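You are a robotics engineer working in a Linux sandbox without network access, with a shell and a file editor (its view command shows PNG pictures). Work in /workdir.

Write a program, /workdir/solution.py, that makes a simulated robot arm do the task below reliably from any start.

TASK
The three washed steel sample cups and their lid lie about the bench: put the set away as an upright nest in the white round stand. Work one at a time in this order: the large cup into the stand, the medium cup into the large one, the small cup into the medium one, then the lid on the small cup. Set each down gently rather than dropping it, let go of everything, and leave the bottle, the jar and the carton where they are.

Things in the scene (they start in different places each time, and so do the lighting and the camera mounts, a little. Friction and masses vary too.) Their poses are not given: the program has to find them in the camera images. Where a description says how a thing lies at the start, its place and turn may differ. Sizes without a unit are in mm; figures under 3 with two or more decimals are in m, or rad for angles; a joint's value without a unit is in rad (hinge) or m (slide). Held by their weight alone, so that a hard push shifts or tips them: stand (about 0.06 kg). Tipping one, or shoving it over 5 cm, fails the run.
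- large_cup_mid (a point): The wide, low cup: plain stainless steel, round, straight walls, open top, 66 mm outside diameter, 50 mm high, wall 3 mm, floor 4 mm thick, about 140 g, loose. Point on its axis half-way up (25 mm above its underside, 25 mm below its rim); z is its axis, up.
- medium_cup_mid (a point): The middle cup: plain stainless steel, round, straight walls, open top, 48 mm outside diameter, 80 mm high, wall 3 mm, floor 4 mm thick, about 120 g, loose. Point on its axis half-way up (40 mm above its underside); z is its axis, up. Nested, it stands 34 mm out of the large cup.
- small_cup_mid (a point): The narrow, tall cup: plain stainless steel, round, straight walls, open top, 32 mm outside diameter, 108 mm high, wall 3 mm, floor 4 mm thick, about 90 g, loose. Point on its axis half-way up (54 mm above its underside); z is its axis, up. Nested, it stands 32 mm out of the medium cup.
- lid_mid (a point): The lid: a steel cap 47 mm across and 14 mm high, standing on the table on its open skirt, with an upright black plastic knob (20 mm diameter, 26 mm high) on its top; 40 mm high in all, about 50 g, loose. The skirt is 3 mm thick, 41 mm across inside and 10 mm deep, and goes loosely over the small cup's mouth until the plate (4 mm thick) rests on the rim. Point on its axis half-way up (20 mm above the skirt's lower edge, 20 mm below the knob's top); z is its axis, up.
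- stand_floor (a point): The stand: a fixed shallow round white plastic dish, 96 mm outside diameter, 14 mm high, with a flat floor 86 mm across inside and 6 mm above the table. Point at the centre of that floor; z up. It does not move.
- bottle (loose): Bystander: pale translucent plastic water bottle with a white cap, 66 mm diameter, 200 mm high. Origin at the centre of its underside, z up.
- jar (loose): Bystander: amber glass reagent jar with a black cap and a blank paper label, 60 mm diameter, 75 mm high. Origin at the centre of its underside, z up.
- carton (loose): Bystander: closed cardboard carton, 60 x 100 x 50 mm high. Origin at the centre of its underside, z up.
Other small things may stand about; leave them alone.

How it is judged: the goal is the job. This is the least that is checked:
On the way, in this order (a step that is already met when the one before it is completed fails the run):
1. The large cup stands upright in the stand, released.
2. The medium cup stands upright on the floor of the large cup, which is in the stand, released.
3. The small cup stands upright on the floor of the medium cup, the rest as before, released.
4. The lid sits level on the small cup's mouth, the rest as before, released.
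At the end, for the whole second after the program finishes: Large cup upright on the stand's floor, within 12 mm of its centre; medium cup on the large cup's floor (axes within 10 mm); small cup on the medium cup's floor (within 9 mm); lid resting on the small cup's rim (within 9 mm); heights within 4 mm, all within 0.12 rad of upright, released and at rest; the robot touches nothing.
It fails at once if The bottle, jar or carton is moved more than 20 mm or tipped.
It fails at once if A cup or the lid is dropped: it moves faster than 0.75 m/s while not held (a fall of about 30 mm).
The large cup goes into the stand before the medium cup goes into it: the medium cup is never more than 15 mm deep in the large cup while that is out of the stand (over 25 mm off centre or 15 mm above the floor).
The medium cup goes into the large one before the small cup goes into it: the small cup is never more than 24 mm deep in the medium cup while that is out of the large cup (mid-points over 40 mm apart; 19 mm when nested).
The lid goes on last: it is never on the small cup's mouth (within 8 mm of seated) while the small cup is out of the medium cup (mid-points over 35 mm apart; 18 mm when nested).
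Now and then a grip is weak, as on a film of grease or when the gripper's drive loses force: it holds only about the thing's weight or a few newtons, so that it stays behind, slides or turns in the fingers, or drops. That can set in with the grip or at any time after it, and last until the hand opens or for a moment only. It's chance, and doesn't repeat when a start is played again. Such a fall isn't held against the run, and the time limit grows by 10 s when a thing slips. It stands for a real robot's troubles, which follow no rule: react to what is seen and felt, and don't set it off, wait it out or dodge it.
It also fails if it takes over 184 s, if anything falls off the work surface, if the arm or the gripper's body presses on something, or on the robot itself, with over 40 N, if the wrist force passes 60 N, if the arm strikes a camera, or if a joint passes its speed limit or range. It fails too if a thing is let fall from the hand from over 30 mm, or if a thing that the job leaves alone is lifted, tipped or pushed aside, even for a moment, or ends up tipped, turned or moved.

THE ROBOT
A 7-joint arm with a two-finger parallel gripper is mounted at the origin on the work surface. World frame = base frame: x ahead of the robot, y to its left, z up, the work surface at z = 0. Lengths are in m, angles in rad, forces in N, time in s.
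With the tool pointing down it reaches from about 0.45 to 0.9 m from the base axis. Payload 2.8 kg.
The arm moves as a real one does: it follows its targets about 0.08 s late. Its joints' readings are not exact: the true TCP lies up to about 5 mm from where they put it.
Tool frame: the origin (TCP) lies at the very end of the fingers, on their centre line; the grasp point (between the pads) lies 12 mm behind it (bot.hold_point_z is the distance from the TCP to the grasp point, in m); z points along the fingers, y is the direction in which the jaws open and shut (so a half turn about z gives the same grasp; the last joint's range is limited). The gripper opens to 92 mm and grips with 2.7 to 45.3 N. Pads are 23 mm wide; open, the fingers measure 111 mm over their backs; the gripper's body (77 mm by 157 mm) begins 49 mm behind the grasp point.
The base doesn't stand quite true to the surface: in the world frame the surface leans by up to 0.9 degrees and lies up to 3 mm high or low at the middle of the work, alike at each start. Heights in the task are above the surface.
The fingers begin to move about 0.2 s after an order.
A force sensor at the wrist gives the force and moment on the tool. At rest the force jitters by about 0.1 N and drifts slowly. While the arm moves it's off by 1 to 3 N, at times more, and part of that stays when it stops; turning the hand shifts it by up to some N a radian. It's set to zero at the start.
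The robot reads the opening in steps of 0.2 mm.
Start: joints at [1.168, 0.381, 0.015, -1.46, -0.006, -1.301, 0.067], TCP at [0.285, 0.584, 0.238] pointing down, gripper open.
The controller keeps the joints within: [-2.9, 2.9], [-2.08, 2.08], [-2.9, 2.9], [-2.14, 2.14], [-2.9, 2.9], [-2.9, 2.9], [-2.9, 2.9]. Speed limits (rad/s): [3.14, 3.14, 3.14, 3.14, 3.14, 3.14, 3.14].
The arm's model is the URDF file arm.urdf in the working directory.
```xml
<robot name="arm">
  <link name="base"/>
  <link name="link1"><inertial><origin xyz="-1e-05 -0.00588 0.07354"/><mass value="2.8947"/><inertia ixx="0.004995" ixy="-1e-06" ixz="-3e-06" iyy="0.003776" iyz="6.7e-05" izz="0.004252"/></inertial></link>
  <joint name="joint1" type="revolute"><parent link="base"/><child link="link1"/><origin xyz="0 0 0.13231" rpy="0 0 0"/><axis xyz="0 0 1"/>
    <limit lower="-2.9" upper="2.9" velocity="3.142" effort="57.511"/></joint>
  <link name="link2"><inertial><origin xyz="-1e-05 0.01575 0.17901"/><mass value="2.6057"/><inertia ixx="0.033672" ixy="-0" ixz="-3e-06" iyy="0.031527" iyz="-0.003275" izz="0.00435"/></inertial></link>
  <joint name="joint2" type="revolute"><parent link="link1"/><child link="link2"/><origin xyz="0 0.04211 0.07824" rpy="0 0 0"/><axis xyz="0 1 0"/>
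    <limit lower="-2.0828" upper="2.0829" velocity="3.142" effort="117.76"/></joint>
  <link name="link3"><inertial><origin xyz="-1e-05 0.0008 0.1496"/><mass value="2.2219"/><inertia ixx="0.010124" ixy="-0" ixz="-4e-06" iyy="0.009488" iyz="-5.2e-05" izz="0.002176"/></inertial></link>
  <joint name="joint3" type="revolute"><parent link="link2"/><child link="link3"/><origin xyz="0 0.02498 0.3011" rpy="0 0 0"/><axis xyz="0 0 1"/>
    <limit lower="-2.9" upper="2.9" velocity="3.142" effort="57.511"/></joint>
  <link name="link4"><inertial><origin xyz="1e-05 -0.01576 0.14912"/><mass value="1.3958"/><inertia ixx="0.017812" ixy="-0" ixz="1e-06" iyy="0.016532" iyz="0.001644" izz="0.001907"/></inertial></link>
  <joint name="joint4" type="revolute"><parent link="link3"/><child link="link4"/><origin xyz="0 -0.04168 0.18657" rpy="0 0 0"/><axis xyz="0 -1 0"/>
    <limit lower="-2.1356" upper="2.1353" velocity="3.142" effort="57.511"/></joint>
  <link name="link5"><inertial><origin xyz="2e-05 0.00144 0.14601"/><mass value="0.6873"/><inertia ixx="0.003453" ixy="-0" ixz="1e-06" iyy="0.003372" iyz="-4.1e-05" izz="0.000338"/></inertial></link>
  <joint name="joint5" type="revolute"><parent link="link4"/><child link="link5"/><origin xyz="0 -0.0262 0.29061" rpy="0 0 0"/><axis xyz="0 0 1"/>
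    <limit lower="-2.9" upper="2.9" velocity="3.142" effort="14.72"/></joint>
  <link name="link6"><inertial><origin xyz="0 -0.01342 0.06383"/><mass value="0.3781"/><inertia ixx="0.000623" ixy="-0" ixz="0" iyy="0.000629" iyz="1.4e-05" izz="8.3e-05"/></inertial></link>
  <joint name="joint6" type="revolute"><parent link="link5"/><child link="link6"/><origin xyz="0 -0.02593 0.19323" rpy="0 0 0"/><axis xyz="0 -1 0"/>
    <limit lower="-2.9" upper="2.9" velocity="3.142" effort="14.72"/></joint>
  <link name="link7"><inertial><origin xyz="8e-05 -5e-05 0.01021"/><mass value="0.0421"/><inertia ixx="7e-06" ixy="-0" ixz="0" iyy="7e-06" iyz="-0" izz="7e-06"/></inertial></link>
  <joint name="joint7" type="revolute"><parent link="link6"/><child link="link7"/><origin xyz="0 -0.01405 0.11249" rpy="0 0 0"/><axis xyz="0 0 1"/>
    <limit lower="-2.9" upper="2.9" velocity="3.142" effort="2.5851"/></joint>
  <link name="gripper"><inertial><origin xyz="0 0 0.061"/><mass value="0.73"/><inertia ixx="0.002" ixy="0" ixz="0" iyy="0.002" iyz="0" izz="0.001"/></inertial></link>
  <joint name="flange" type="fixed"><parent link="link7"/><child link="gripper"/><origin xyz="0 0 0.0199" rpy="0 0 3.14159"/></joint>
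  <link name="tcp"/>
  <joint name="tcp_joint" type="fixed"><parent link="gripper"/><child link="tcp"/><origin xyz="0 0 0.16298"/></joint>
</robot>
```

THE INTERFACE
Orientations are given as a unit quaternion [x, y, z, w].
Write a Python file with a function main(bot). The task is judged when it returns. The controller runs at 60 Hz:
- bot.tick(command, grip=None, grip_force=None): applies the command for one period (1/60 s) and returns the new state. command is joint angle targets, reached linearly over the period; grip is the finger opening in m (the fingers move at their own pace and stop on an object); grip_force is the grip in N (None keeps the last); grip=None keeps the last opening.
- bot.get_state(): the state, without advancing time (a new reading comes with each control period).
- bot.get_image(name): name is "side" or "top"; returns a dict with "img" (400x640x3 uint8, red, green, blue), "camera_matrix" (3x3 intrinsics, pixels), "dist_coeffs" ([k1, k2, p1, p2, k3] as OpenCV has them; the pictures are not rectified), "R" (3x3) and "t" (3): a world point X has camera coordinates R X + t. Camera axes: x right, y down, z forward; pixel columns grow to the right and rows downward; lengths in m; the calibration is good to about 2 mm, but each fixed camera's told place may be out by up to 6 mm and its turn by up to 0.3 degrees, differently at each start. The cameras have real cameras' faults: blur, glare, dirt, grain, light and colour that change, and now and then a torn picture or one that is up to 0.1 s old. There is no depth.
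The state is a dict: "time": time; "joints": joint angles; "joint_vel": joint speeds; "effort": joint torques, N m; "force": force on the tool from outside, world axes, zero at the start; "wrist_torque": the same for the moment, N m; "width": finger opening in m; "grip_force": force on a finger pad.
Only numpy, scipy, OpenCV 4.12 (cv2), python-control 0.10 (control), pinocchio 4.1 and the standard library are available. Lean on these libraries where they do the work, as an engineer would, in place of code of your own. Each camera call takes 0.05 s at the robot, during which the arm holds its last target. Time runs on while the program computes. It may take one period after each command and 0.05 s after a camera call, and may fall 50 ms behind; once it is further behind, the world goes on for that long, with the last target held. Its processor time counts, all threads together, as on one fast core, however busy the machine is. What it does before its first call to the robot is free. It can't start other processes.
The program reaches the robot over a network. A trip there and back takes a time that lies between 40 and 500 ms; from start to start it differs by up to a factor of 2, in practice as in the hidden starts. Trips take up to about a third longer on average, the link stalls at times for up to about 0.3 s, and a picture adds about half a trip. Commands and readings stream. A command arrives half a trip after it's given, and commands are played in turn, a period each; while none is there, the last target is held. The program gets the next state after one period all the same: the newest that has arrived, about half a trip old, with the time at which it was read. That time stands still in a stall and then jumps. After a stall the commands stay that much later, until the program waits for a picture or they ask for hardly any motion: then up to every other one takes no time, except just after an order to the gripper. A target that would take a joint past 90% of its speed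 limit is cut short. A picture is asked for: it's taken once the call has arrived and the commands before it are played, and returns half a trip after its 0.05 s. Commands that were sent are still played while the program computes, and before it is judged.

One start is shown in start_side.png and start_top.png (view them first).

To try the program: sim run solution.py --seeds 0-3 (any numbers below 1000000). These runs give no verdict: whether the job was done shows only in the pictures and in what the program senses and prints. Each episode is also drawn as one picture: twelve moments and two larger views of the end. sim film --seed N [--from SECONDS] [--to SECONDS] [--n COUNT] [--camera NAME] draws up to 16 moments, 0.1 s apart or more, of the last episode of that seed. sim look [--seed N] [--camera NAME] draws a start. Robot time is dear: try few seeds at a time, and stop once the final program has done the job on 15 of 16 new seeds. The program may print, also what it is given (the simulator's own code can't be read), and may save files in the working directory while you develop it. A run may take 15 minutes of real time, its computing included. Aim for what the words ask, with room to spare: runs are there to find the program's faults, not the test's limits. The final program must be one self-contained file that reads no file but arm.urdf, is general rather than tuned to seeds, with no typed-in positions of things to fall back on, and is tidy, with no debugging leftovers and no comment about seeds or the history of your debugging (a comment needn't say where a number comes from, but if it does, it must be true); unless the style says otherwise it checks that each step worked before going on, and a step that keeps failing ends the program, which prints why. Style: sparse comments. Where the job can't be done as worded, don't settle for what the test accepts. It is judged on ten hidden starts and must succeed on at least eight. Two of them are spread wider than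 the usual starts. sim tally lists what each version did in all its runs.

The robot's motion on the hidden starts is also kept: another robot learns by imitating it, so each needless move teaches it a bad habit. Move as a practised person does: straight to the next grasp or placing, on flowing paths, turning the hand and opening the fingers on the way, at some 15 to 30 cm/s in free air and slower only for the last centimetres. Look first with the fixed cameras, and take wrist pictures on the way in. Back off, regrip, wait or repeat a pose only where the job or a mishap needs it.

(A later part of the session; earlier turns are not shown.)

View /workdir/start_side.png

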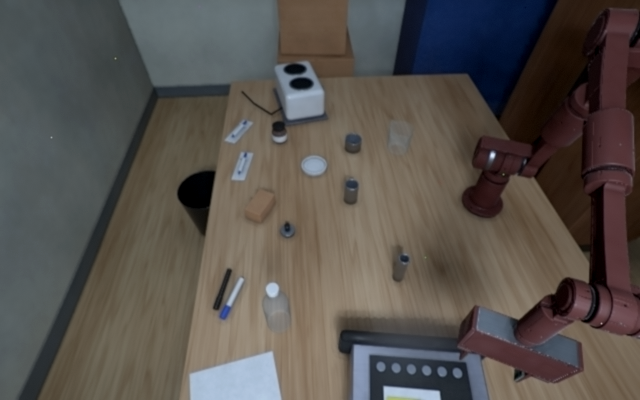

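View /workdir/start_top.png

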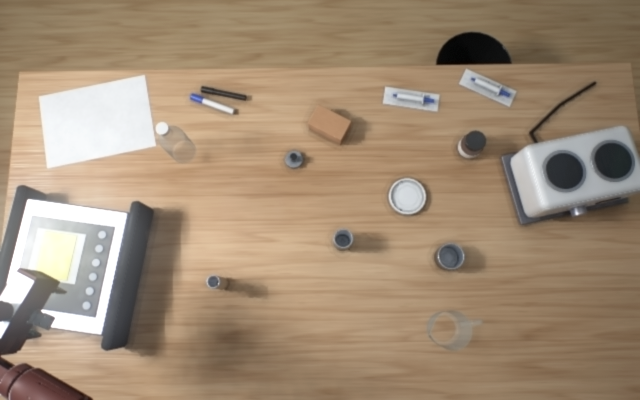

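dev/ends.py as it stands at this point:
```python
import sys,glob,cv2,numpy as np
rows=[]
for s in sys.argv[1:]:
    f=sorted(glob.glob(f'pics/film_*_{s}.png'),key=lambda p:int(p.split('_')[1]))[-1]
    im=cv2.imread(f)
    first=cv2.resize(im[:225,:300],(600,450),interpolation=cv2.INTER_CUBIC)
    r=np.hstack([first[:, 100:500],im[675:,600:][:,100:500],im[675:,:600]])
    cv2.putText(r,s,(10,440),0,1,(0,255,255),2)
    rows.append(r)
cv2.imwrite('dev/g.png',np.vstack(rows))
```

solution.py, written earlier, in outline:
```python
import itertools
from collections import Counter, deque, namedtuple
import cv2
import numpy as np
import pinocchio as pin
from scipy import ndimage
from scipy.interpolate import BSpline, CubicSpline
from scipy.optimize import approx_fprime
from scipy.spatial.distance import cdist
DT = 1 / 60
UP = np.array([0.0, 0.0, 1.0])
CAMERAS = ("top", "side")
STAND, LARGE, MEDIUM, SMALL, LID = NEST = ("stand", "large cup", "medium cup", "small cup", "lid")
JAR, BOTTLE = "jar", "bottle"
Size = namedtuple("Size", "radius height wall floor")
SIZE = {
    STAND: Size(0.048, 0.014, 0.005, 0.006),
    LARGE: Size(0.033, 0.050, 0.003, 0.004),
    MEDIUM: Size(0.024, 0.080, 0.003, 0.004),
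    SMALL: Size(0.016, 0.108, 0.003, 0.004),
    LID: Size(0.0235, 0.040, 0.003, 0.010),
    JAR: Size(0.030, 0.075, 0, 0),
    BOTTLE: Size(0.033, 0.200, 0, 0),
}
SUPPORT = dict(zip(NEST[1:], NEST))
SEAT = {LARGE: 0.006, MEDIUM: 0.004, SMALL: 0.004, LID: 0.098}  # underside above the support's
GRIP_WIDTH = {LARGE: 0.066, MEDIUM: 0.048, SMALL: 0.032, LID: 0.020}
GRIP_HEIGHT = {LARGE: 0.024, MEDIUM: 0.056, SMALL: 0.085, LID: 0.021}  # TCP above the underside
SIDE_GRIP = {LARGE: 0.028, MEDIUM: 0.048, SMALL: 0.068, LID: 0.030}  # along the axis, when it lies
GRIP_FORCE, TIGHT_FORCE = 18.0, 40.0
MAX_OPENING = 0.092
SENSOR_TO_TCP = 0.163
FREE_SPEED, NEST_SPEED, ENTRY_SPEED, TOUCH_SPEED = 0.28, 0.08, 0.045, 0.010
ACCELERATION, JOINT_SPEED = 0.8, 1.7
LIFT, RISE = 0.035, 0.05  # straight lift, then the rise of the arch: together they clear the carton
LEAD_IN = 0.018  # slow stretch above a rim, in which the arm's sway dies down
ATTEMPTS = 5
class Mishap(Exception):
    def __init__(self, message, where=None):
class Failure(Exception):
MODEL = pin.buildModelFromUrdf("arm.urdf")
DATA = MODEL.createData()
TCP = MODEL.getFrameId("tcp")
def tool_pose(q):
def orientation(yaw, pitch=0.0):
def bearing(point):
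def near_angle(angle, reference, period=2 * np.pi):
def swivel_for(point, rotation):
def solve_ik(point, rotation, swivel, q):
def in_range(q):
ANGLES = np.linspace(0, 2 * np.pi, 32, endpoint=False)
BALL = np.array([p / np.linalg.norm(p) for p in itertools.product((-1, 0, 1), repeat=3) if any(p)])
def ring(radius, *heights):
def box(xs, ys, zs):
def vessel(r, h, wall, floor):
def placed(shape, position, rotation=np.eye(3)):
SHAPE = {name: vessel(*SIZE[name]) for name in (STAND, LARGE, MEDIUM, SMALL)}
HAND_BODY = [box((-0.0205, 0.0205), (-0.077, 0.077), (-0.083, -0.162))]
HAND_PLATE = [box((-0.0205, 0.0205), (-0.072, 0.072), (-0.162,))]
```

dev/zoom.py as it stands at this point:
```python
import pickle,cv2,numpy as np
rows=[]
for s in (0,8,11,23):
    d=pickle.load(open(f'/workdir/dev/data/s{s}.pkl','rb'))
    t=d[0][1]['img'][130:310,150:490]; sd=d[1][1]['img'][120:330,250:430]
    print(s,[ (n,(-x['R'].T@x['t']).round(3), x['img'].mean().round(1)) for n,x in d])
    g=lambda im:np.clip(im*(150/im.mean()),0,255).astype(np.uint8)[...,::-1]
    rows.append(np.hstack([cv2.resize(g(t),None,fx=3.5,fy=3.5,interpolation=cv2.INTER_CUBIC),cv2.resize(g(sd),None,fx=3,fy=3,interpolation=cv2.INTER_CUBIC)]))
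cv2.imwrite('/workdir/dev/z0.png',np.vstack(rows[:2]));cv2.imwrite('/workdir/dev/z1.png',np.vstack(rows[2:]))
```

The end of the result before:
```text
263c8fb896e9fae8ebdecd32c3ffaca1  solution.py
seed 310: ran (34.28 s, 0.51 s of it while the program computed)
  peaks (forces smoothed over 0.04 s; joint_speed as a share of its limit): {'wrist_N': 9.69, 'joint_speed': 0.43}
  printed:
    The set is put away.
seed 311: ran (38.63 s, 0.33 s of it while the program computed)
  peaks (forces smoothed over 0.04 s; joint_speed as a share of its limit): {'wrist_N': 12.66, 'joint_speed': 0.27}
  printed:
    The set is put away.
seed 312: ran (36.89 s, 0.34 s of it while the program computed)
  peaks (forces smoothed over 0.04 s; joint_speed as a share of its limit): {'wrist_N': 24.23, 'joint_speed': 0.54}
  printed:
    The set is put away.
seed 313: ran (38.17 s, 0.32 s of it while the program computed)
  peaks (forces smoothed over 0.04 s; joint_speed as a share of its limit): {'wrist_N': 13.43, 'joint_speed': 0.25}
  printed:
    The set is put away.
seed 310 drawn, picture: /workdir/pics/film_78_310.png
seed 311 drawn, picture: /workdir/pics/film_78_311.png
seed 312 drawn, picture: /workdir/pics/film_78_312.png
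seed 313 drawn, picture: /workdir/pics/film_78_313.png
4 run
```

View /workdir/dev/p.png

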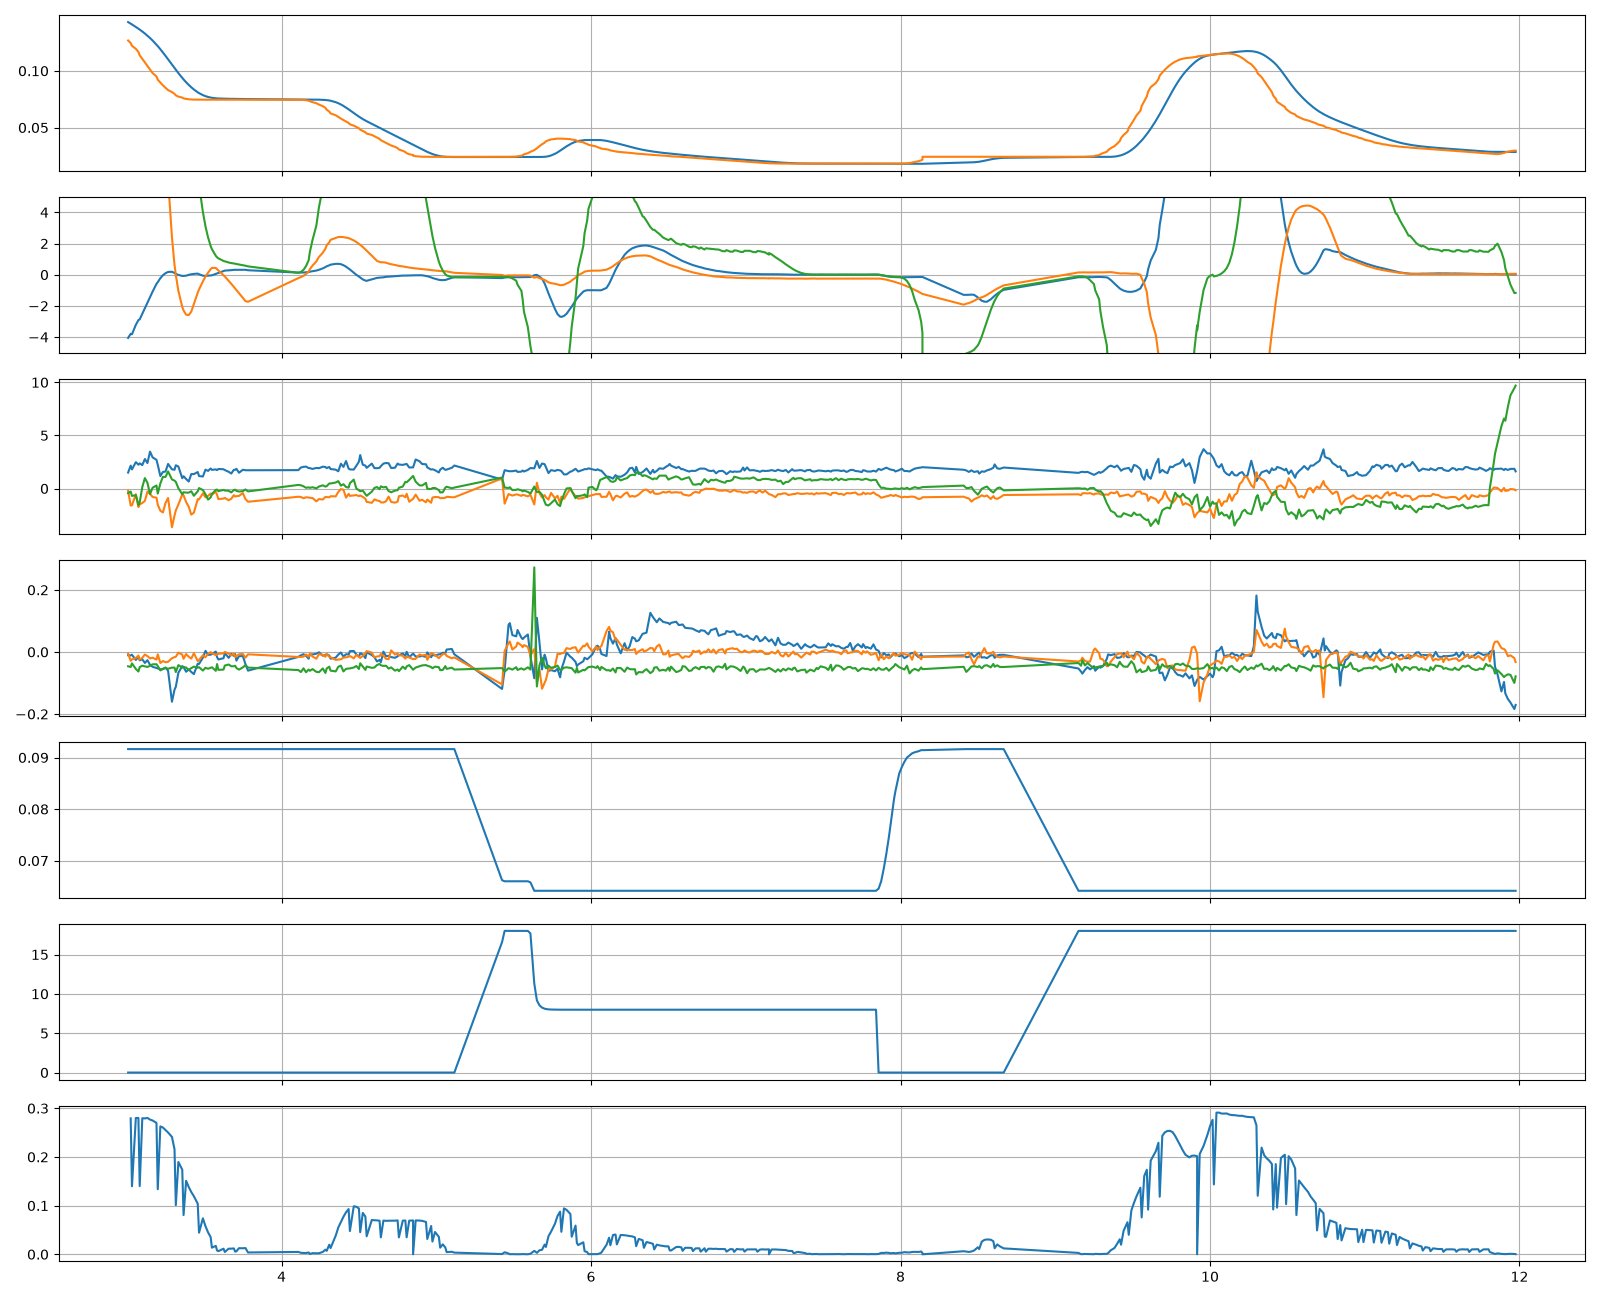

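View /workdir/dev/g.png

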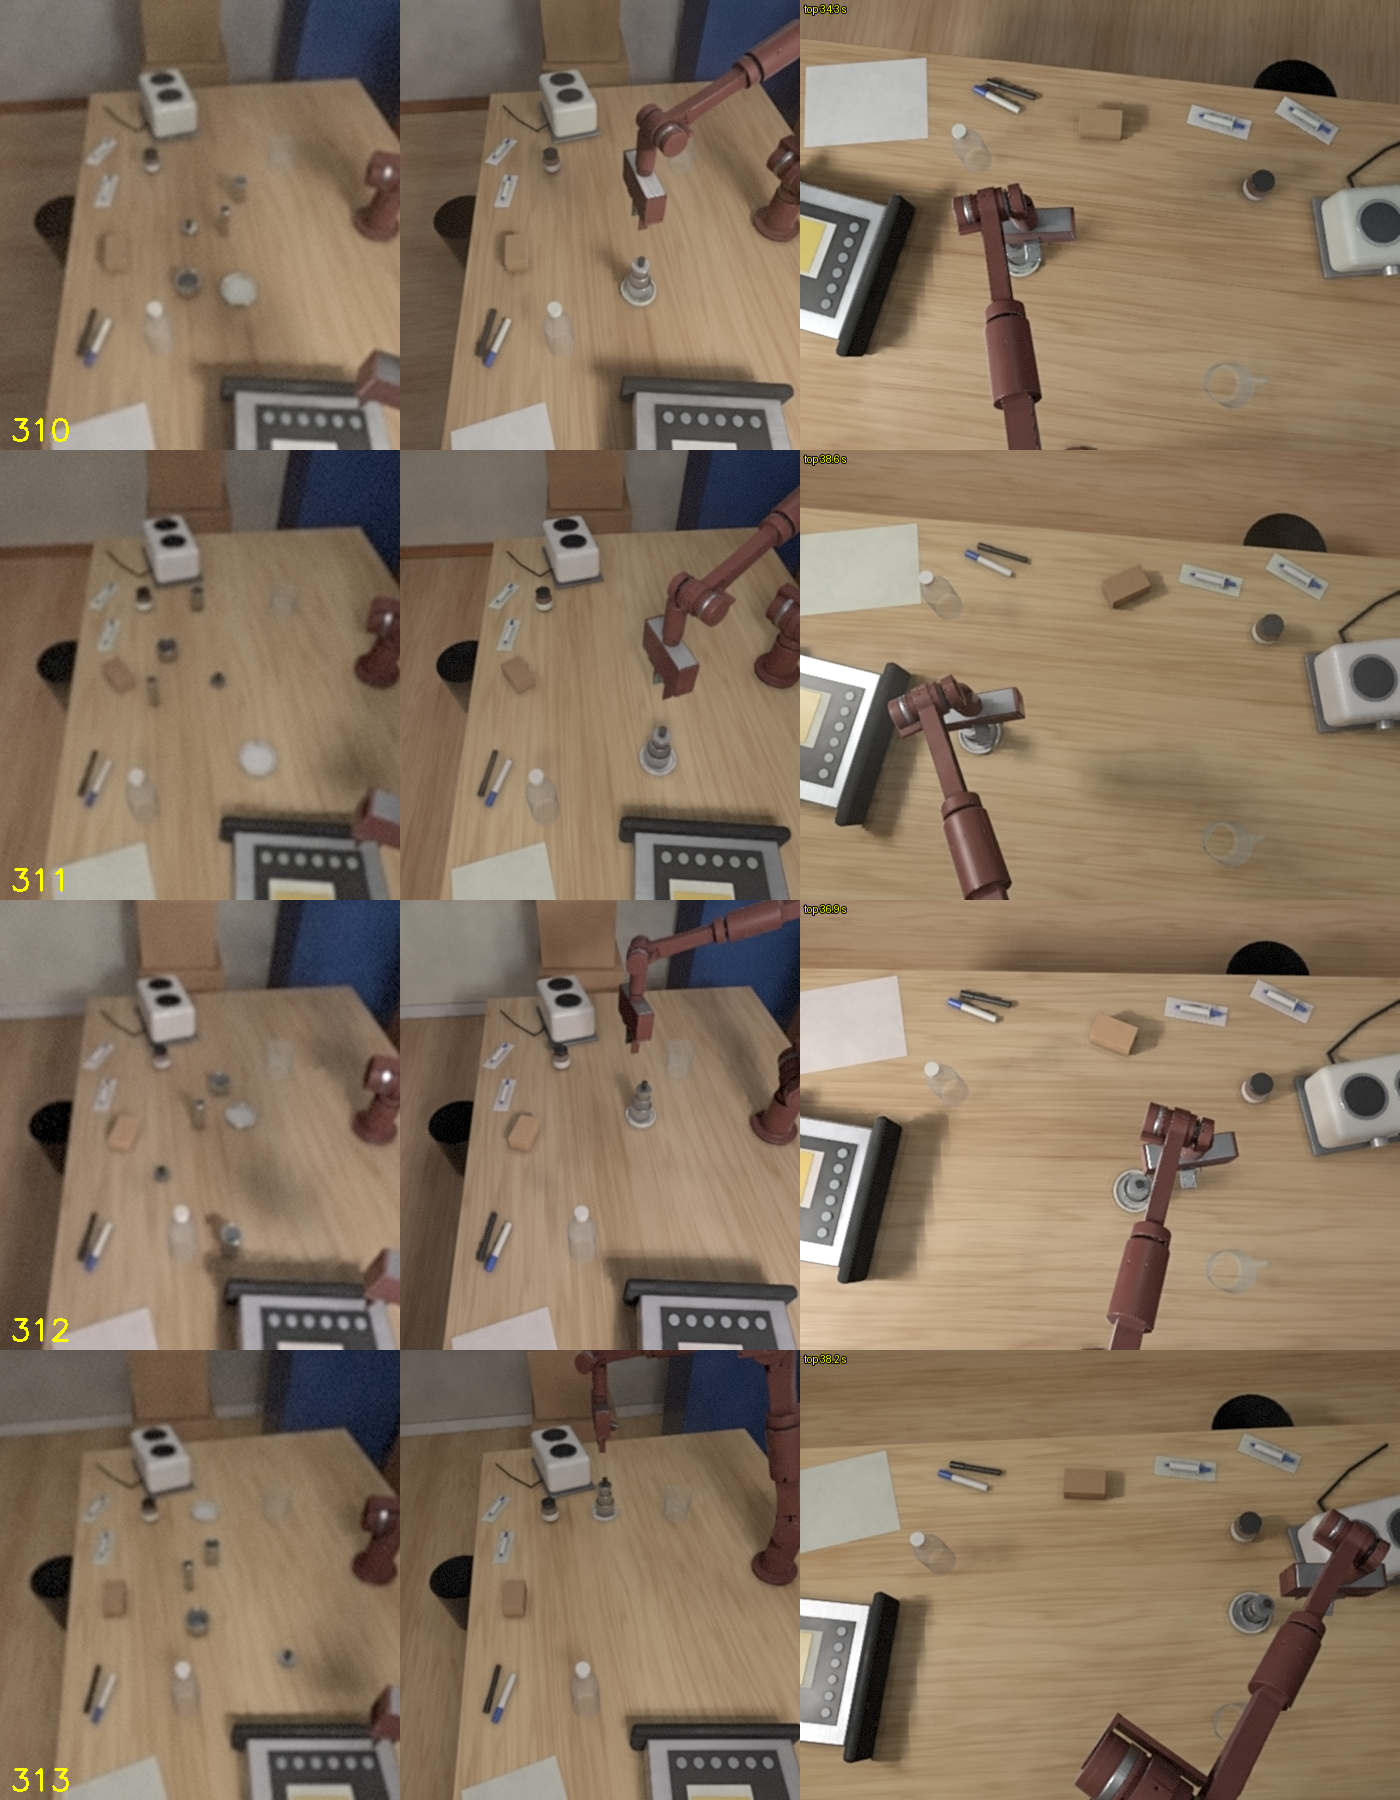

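```bash
cd /workdir && sim run solution.py --seeds 314-317; python dev/ends.py 314 315 316 317
```

View /workdir/dev/g.png

```text
seed 314: ran (49.6 s, 1.73 s of it while the program computed)
  peaks (forces smoothed over 0.04 s; joint_speed as a share of its limit): {'wrist_N': 13.02, 'joint_speed': 0.53}
  printed:
    Mishap: the fingers closed to 1 mm, not on the medium cup.
    The set is put away.
seed 315: ran (35.45 s, 0.38 s of it while the program computed)
  peaks (forces smoothed over 0.04 s; joint_speed as a share of its limit): {'wrist_N': 19.18, 'joint_speed': 0.29}
  printed:
    The set is put away.
seed 316: ran (37.54 s, 0.38 s of it while the program computed)
  peaks (forces smoothed over 0.04 s; joint_speed as a share of its limit): {'wrist_N': 12.56, 'joint_speed': 0.21}
  printed:
    The set is put away.
seed 317: ran (55.05 s, 1.22 s of it while the program computed)
  peaks (forces smoothed over 0.04 s; joint_speed as a share of its limit): {'wrist_N': 13.06, 'joint_speed': 0.37}
  printed:
    Mishap: the grip on the small cup went weak.
    Mishap: the lid is not in its place.
    The set is put away.
seed 314 drawn, picture: /workdir/pics/film_82_314.png
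seed 315 drawn, picture: /workdir/pics/film_82_315.png
seed 316 drawn, picture: /workdir/pics/film_82_316.png
seed 317 drawn, picture: /workdir/pics/film_82_317.png
4 run
```

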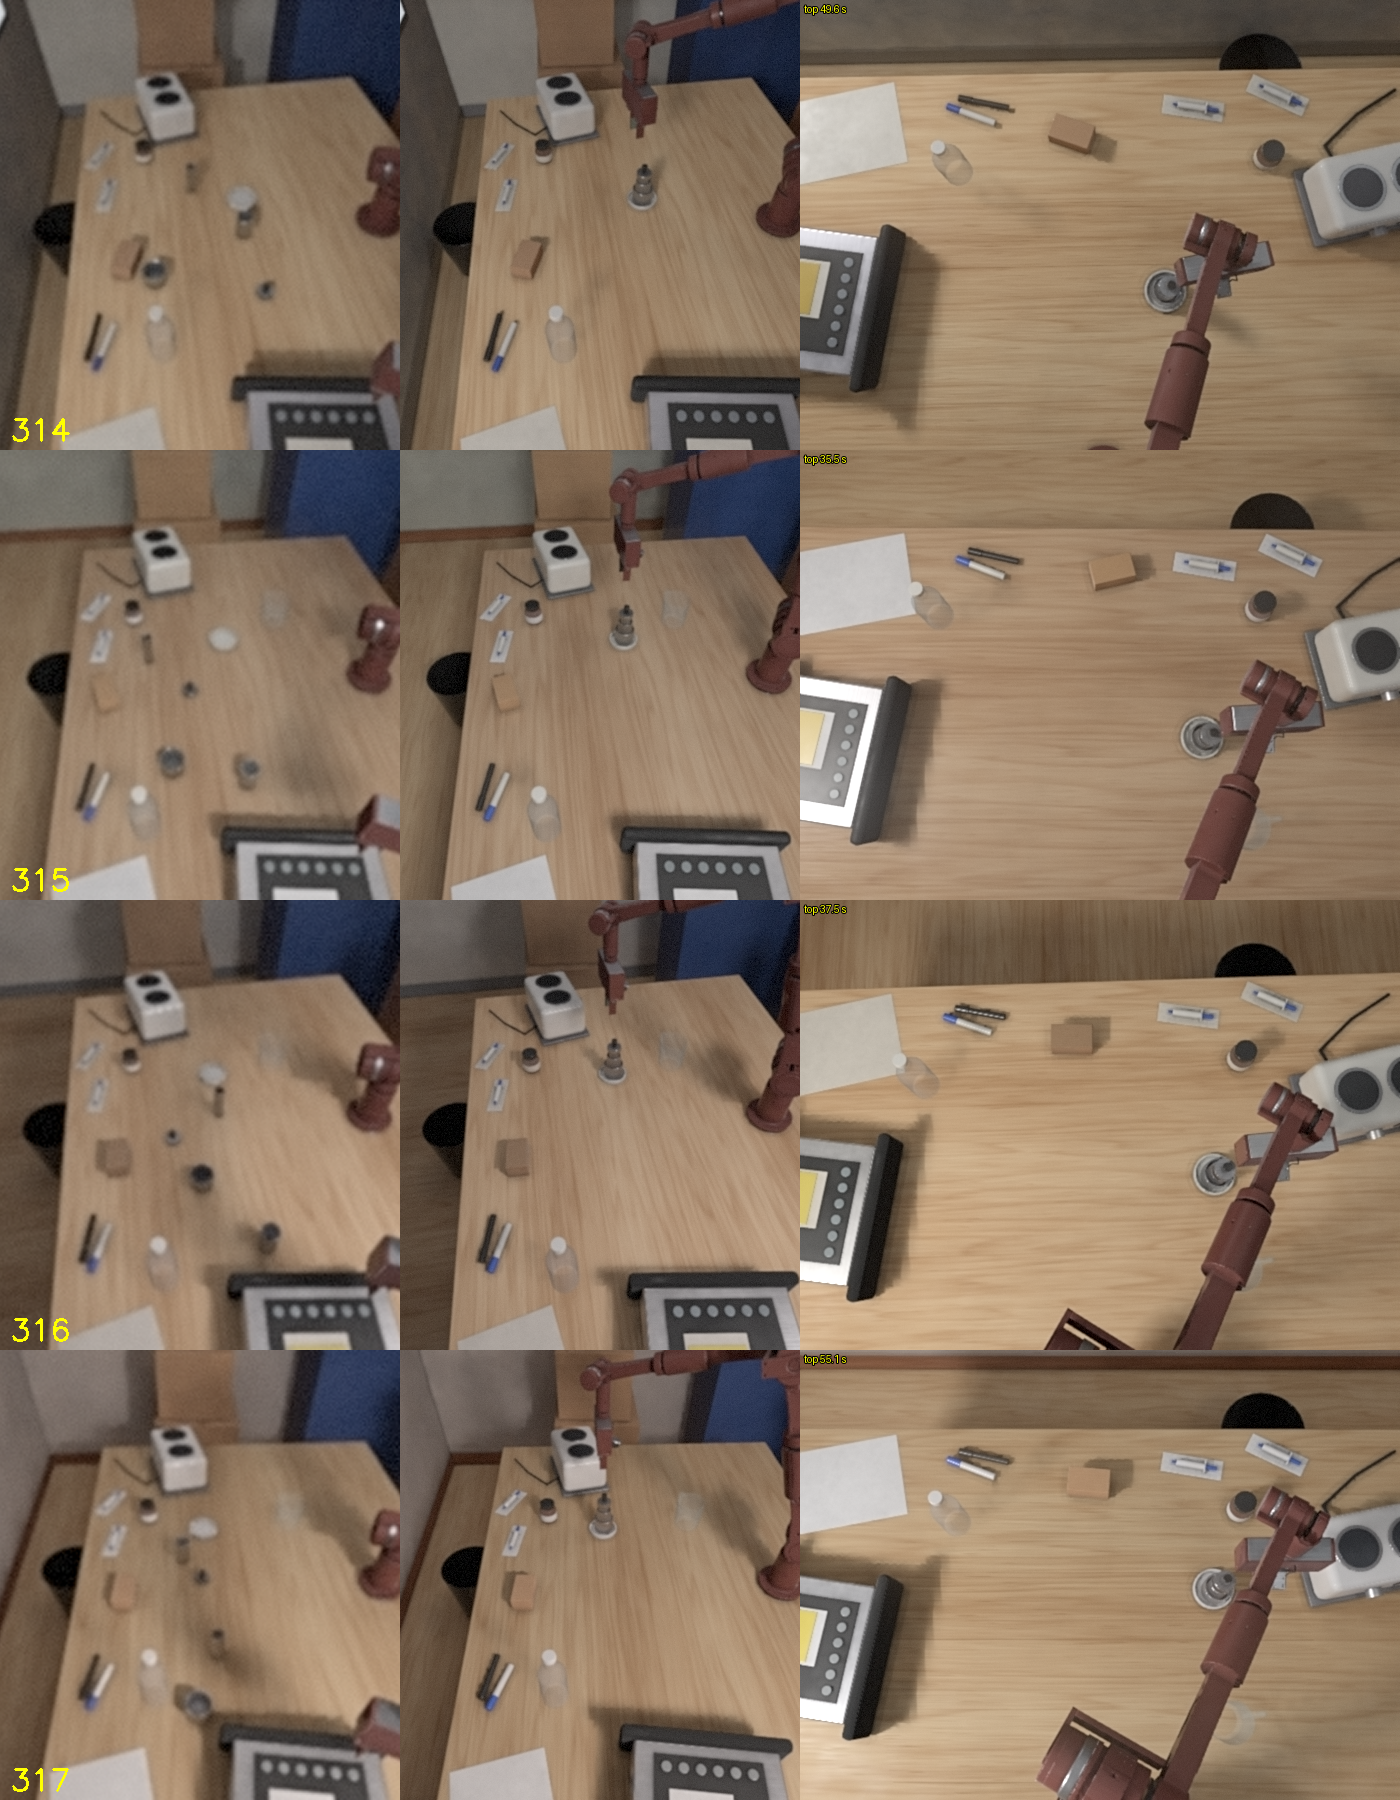

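View /workdir/pics/film_82_314.png

```bash
cd /workdir && sim film --seed 317 --from 33 --to 55 --n 16 --camera side; sim film --seed 314 --from 6 --to 21 --n 16 --camera top; ls dev/looks | head -5; sed -n 1,40p dev/ts.py; cat dev/cap.py
```

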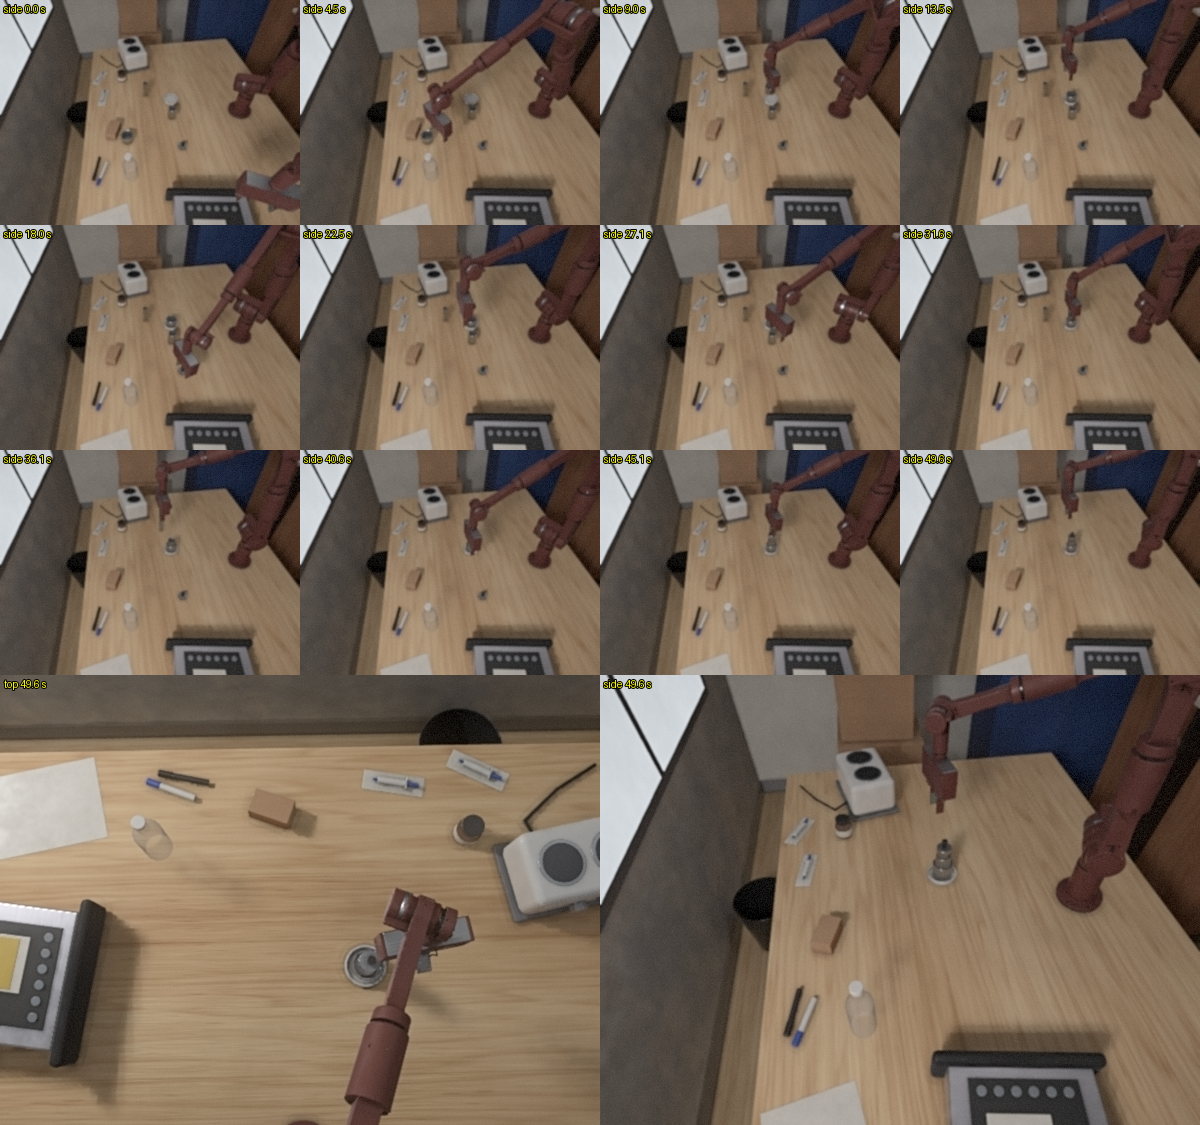

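```text
picture: /workdir/pics/part_4_317.png
picture: /workdir/pics/part_5_314.png
0_side.png
0_top.png
10_side.png
10_top.png
11_side.png
import sys,pickle,glob,time,copy
sys.path.insert(0,'/workdir')
from solution import *
from multiprocessing import Pool
q0=np.array([1.168, 0.381, 0.015, -1.46, -0.006, -1.301, 0.067])
def one(f):
    d=pickle.load(open(f,'rb')); views=[View(*x,q0) for x in d[:2]]; S=Survey(views); places=S.assign()
    txt=f[-12:]+' '+' '.join('%s:%s'%(n[:3],'/'.join('%.2f'%o[0] for o in S.standing(n)[:2])) for n in SIZE)
    W=World(places); ok=[W.see_thing(v,n,5,.25) for n in NEST for v in views]; txt+=' '+str([i for i,o in enumerate(ok) if not o])
    bad=[]
    for c,n in ((1,LID),(1,SMALL),(0,LID),(0,MEDIUM)):
        vs=copy.deepcopy(views); m=vs[c].mask(W.shape(n),3); vs[c].img=cv2.inpaint(vs[c].img,np.uint8(m),5,cv2.INPAINT_TELEA); p=Survey(vs).assign()
        if n not in p or np.linalg.norm(p[n]-places[n])>.02: bad.append((c,n,n in p))
    im=np.clip(views[0].img*(130/views[0].img.mean()),0,255).astype(np.uint8)[...,::-1].copy()
    for n,p in places.items(): cv2.putText(im,n[:3],tuple(views[0].project(np.r_[p,0])[0].astype(int)+[8,14]),0,.5,(255,0,0),1)
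    return txt+str(bad),im[70:330,130:514],places
R=Pool(4).map(one,sorted(glob.glob('/workdir/dev/caps/*.pkl')))
for r in R: print(r[0])
P=np.array([r[2][n] for r in R for n in NEST]); print(P.min(0),P.max(0),np.hypot(*P.T).min(),np.hypot(*P.T).max())
T=[r[1] for r in R]; cv2.imwrite('/workdir/dev/g.png',np.vstack([np.hstack(T[i*5:i*5+5]) for i in range(6)]))
import pickle,glob
def main(bot):
    out=[(n,bot.get_image(n)) for n in ('top','side')]
    pickle.dump(out,open('/workdir/dev/caps/c%d.pkl'%(abs(out[0][1]['t'][1])*1e7),'wb'))
```

View /workdir/pics/part_4_317.png

View /workdir/pics/part_5_314.png

```bash
cd /workdir && mkdir -p dev/c2; sed 's#dev/caps/c#dev/c2/c#' dev/cap.py > dev/cap2.py; sim run dev/cap2.py --seeds 314; ls dev/c2; cat > dev/one.py <<'E'
import sys,pickle,glob
sys.path.insert(0,'/workdir')
from solution import *
np.set_printoptions(precision=3,suppress=True,linewidth=200)
q0=np.array([1.168, 0.381, 0.015, -1.46, -0.006, -1.301, 0.067])
d=pickle.load(open(sys.argv[1],'rb')); views=[View(*x,q0) for x in d[:2]]; S=Survey(views)
for n in SIZE: print(n,[(round(float(o.score),2),o.place) for o in S.standing(n)[:4]])
print(S.assign())
cv2.imwrite('dev/z0.png',np.hstack([cv2.resize(v.img[60:340,170:470,::-1],None,fx=3,fy=3,interpolation=cv2.INTER_CUBIC) for v in views]))
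E
python dev/one.py dev/c2/*.pkl
```

View /workdir/dev/z0.png

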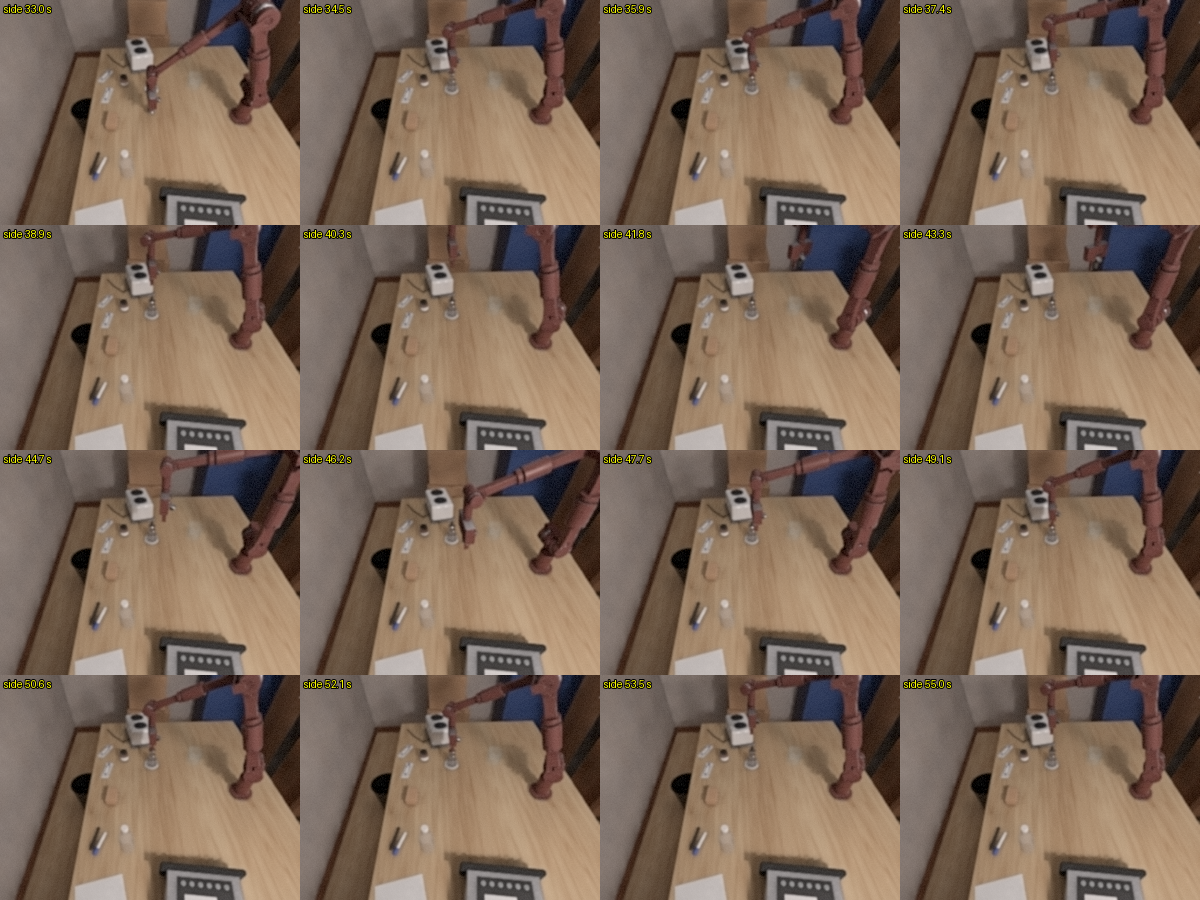

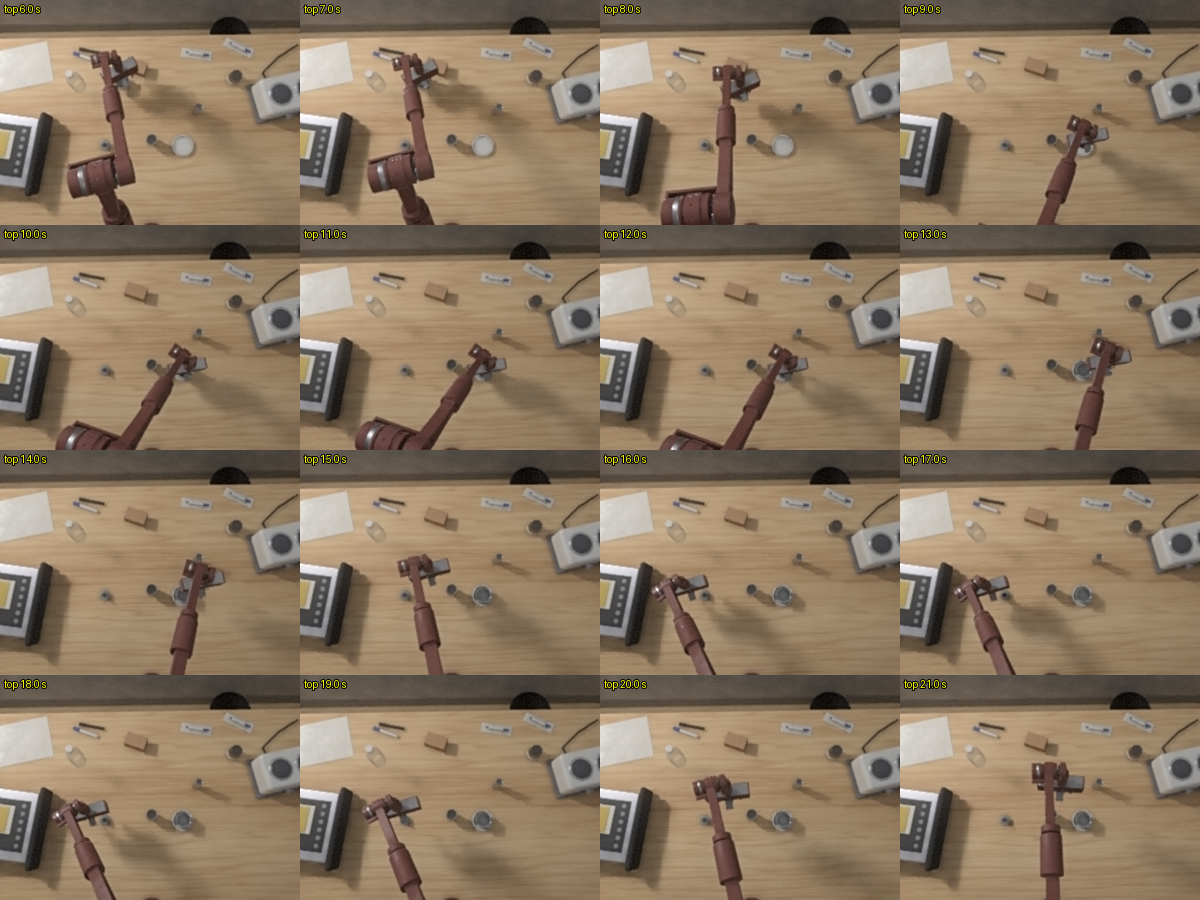

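```text
seed 314: ran (1.6 s)
  peaks (forces smoothed over 0.04 s; joint_speed as a share of its limit): {'wrist_N': 0.2, 'joint_speed': 0.0}
1 run
c5515284.pkl
stand [(0.83, array([ 0.407, -0.151])), (0.32, array([ 0.57 , -0.552])), (0.3, array([0.755, 0.5  ])), (0.29, array([ 0.65 , -0.538]))]
large cup [(0.72, array([0.707, 0.122])), (0.44, array([ 0.43 , -0.011])), (0.43, array([0.416, 0.215])), (0.38, array([ 0.418, -0.134]))]
medium cup [(0.49, array([0.406, 0.196])), (0.44, array([ 0.564, -0.236])), (0.39, array([0.705, 0.133])), (0.16, array([ 0.855, -0.382]))]
small cup [(0.61, array([ 0.564, -0.219])), (0.41, array([ 0.439, -0.014])), (0.37, array([0.721, 0.351])), (0.26, array([0.436, 0.271]))]
lid [(0.8, array([0.414, 0.207])), (0.51, array([ 0.574, -0.232])), (0.46, array([ 0.435, -0.002])), (0.42, array([ 0.434, -0.156]))]
jar [(0.65, array([ 0.718, -0.406])), (0.46, array([0.709, 0.127])), (0.4, array([ 0.431, -0.004])), (0.4, array([0.408, 0.198]))]
bottle [(0.67, array([0.697, 0.332])), (0.15, array([ 0.713, -0.168])), (0.14, array([0.249, 0.5  ])), (0.04, array([0.512, 0.536]))]
{'stand': array([ 0.407, -0.151]), 'large cup': array([0.707, 0.122]), 'small cup': array([ 0.564, -0.219]), 'lid': array([0.414, 0.207]), 'jar': array([ 0.718, -0.406]), 'bottle': array([0.697, 0.332])}
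```

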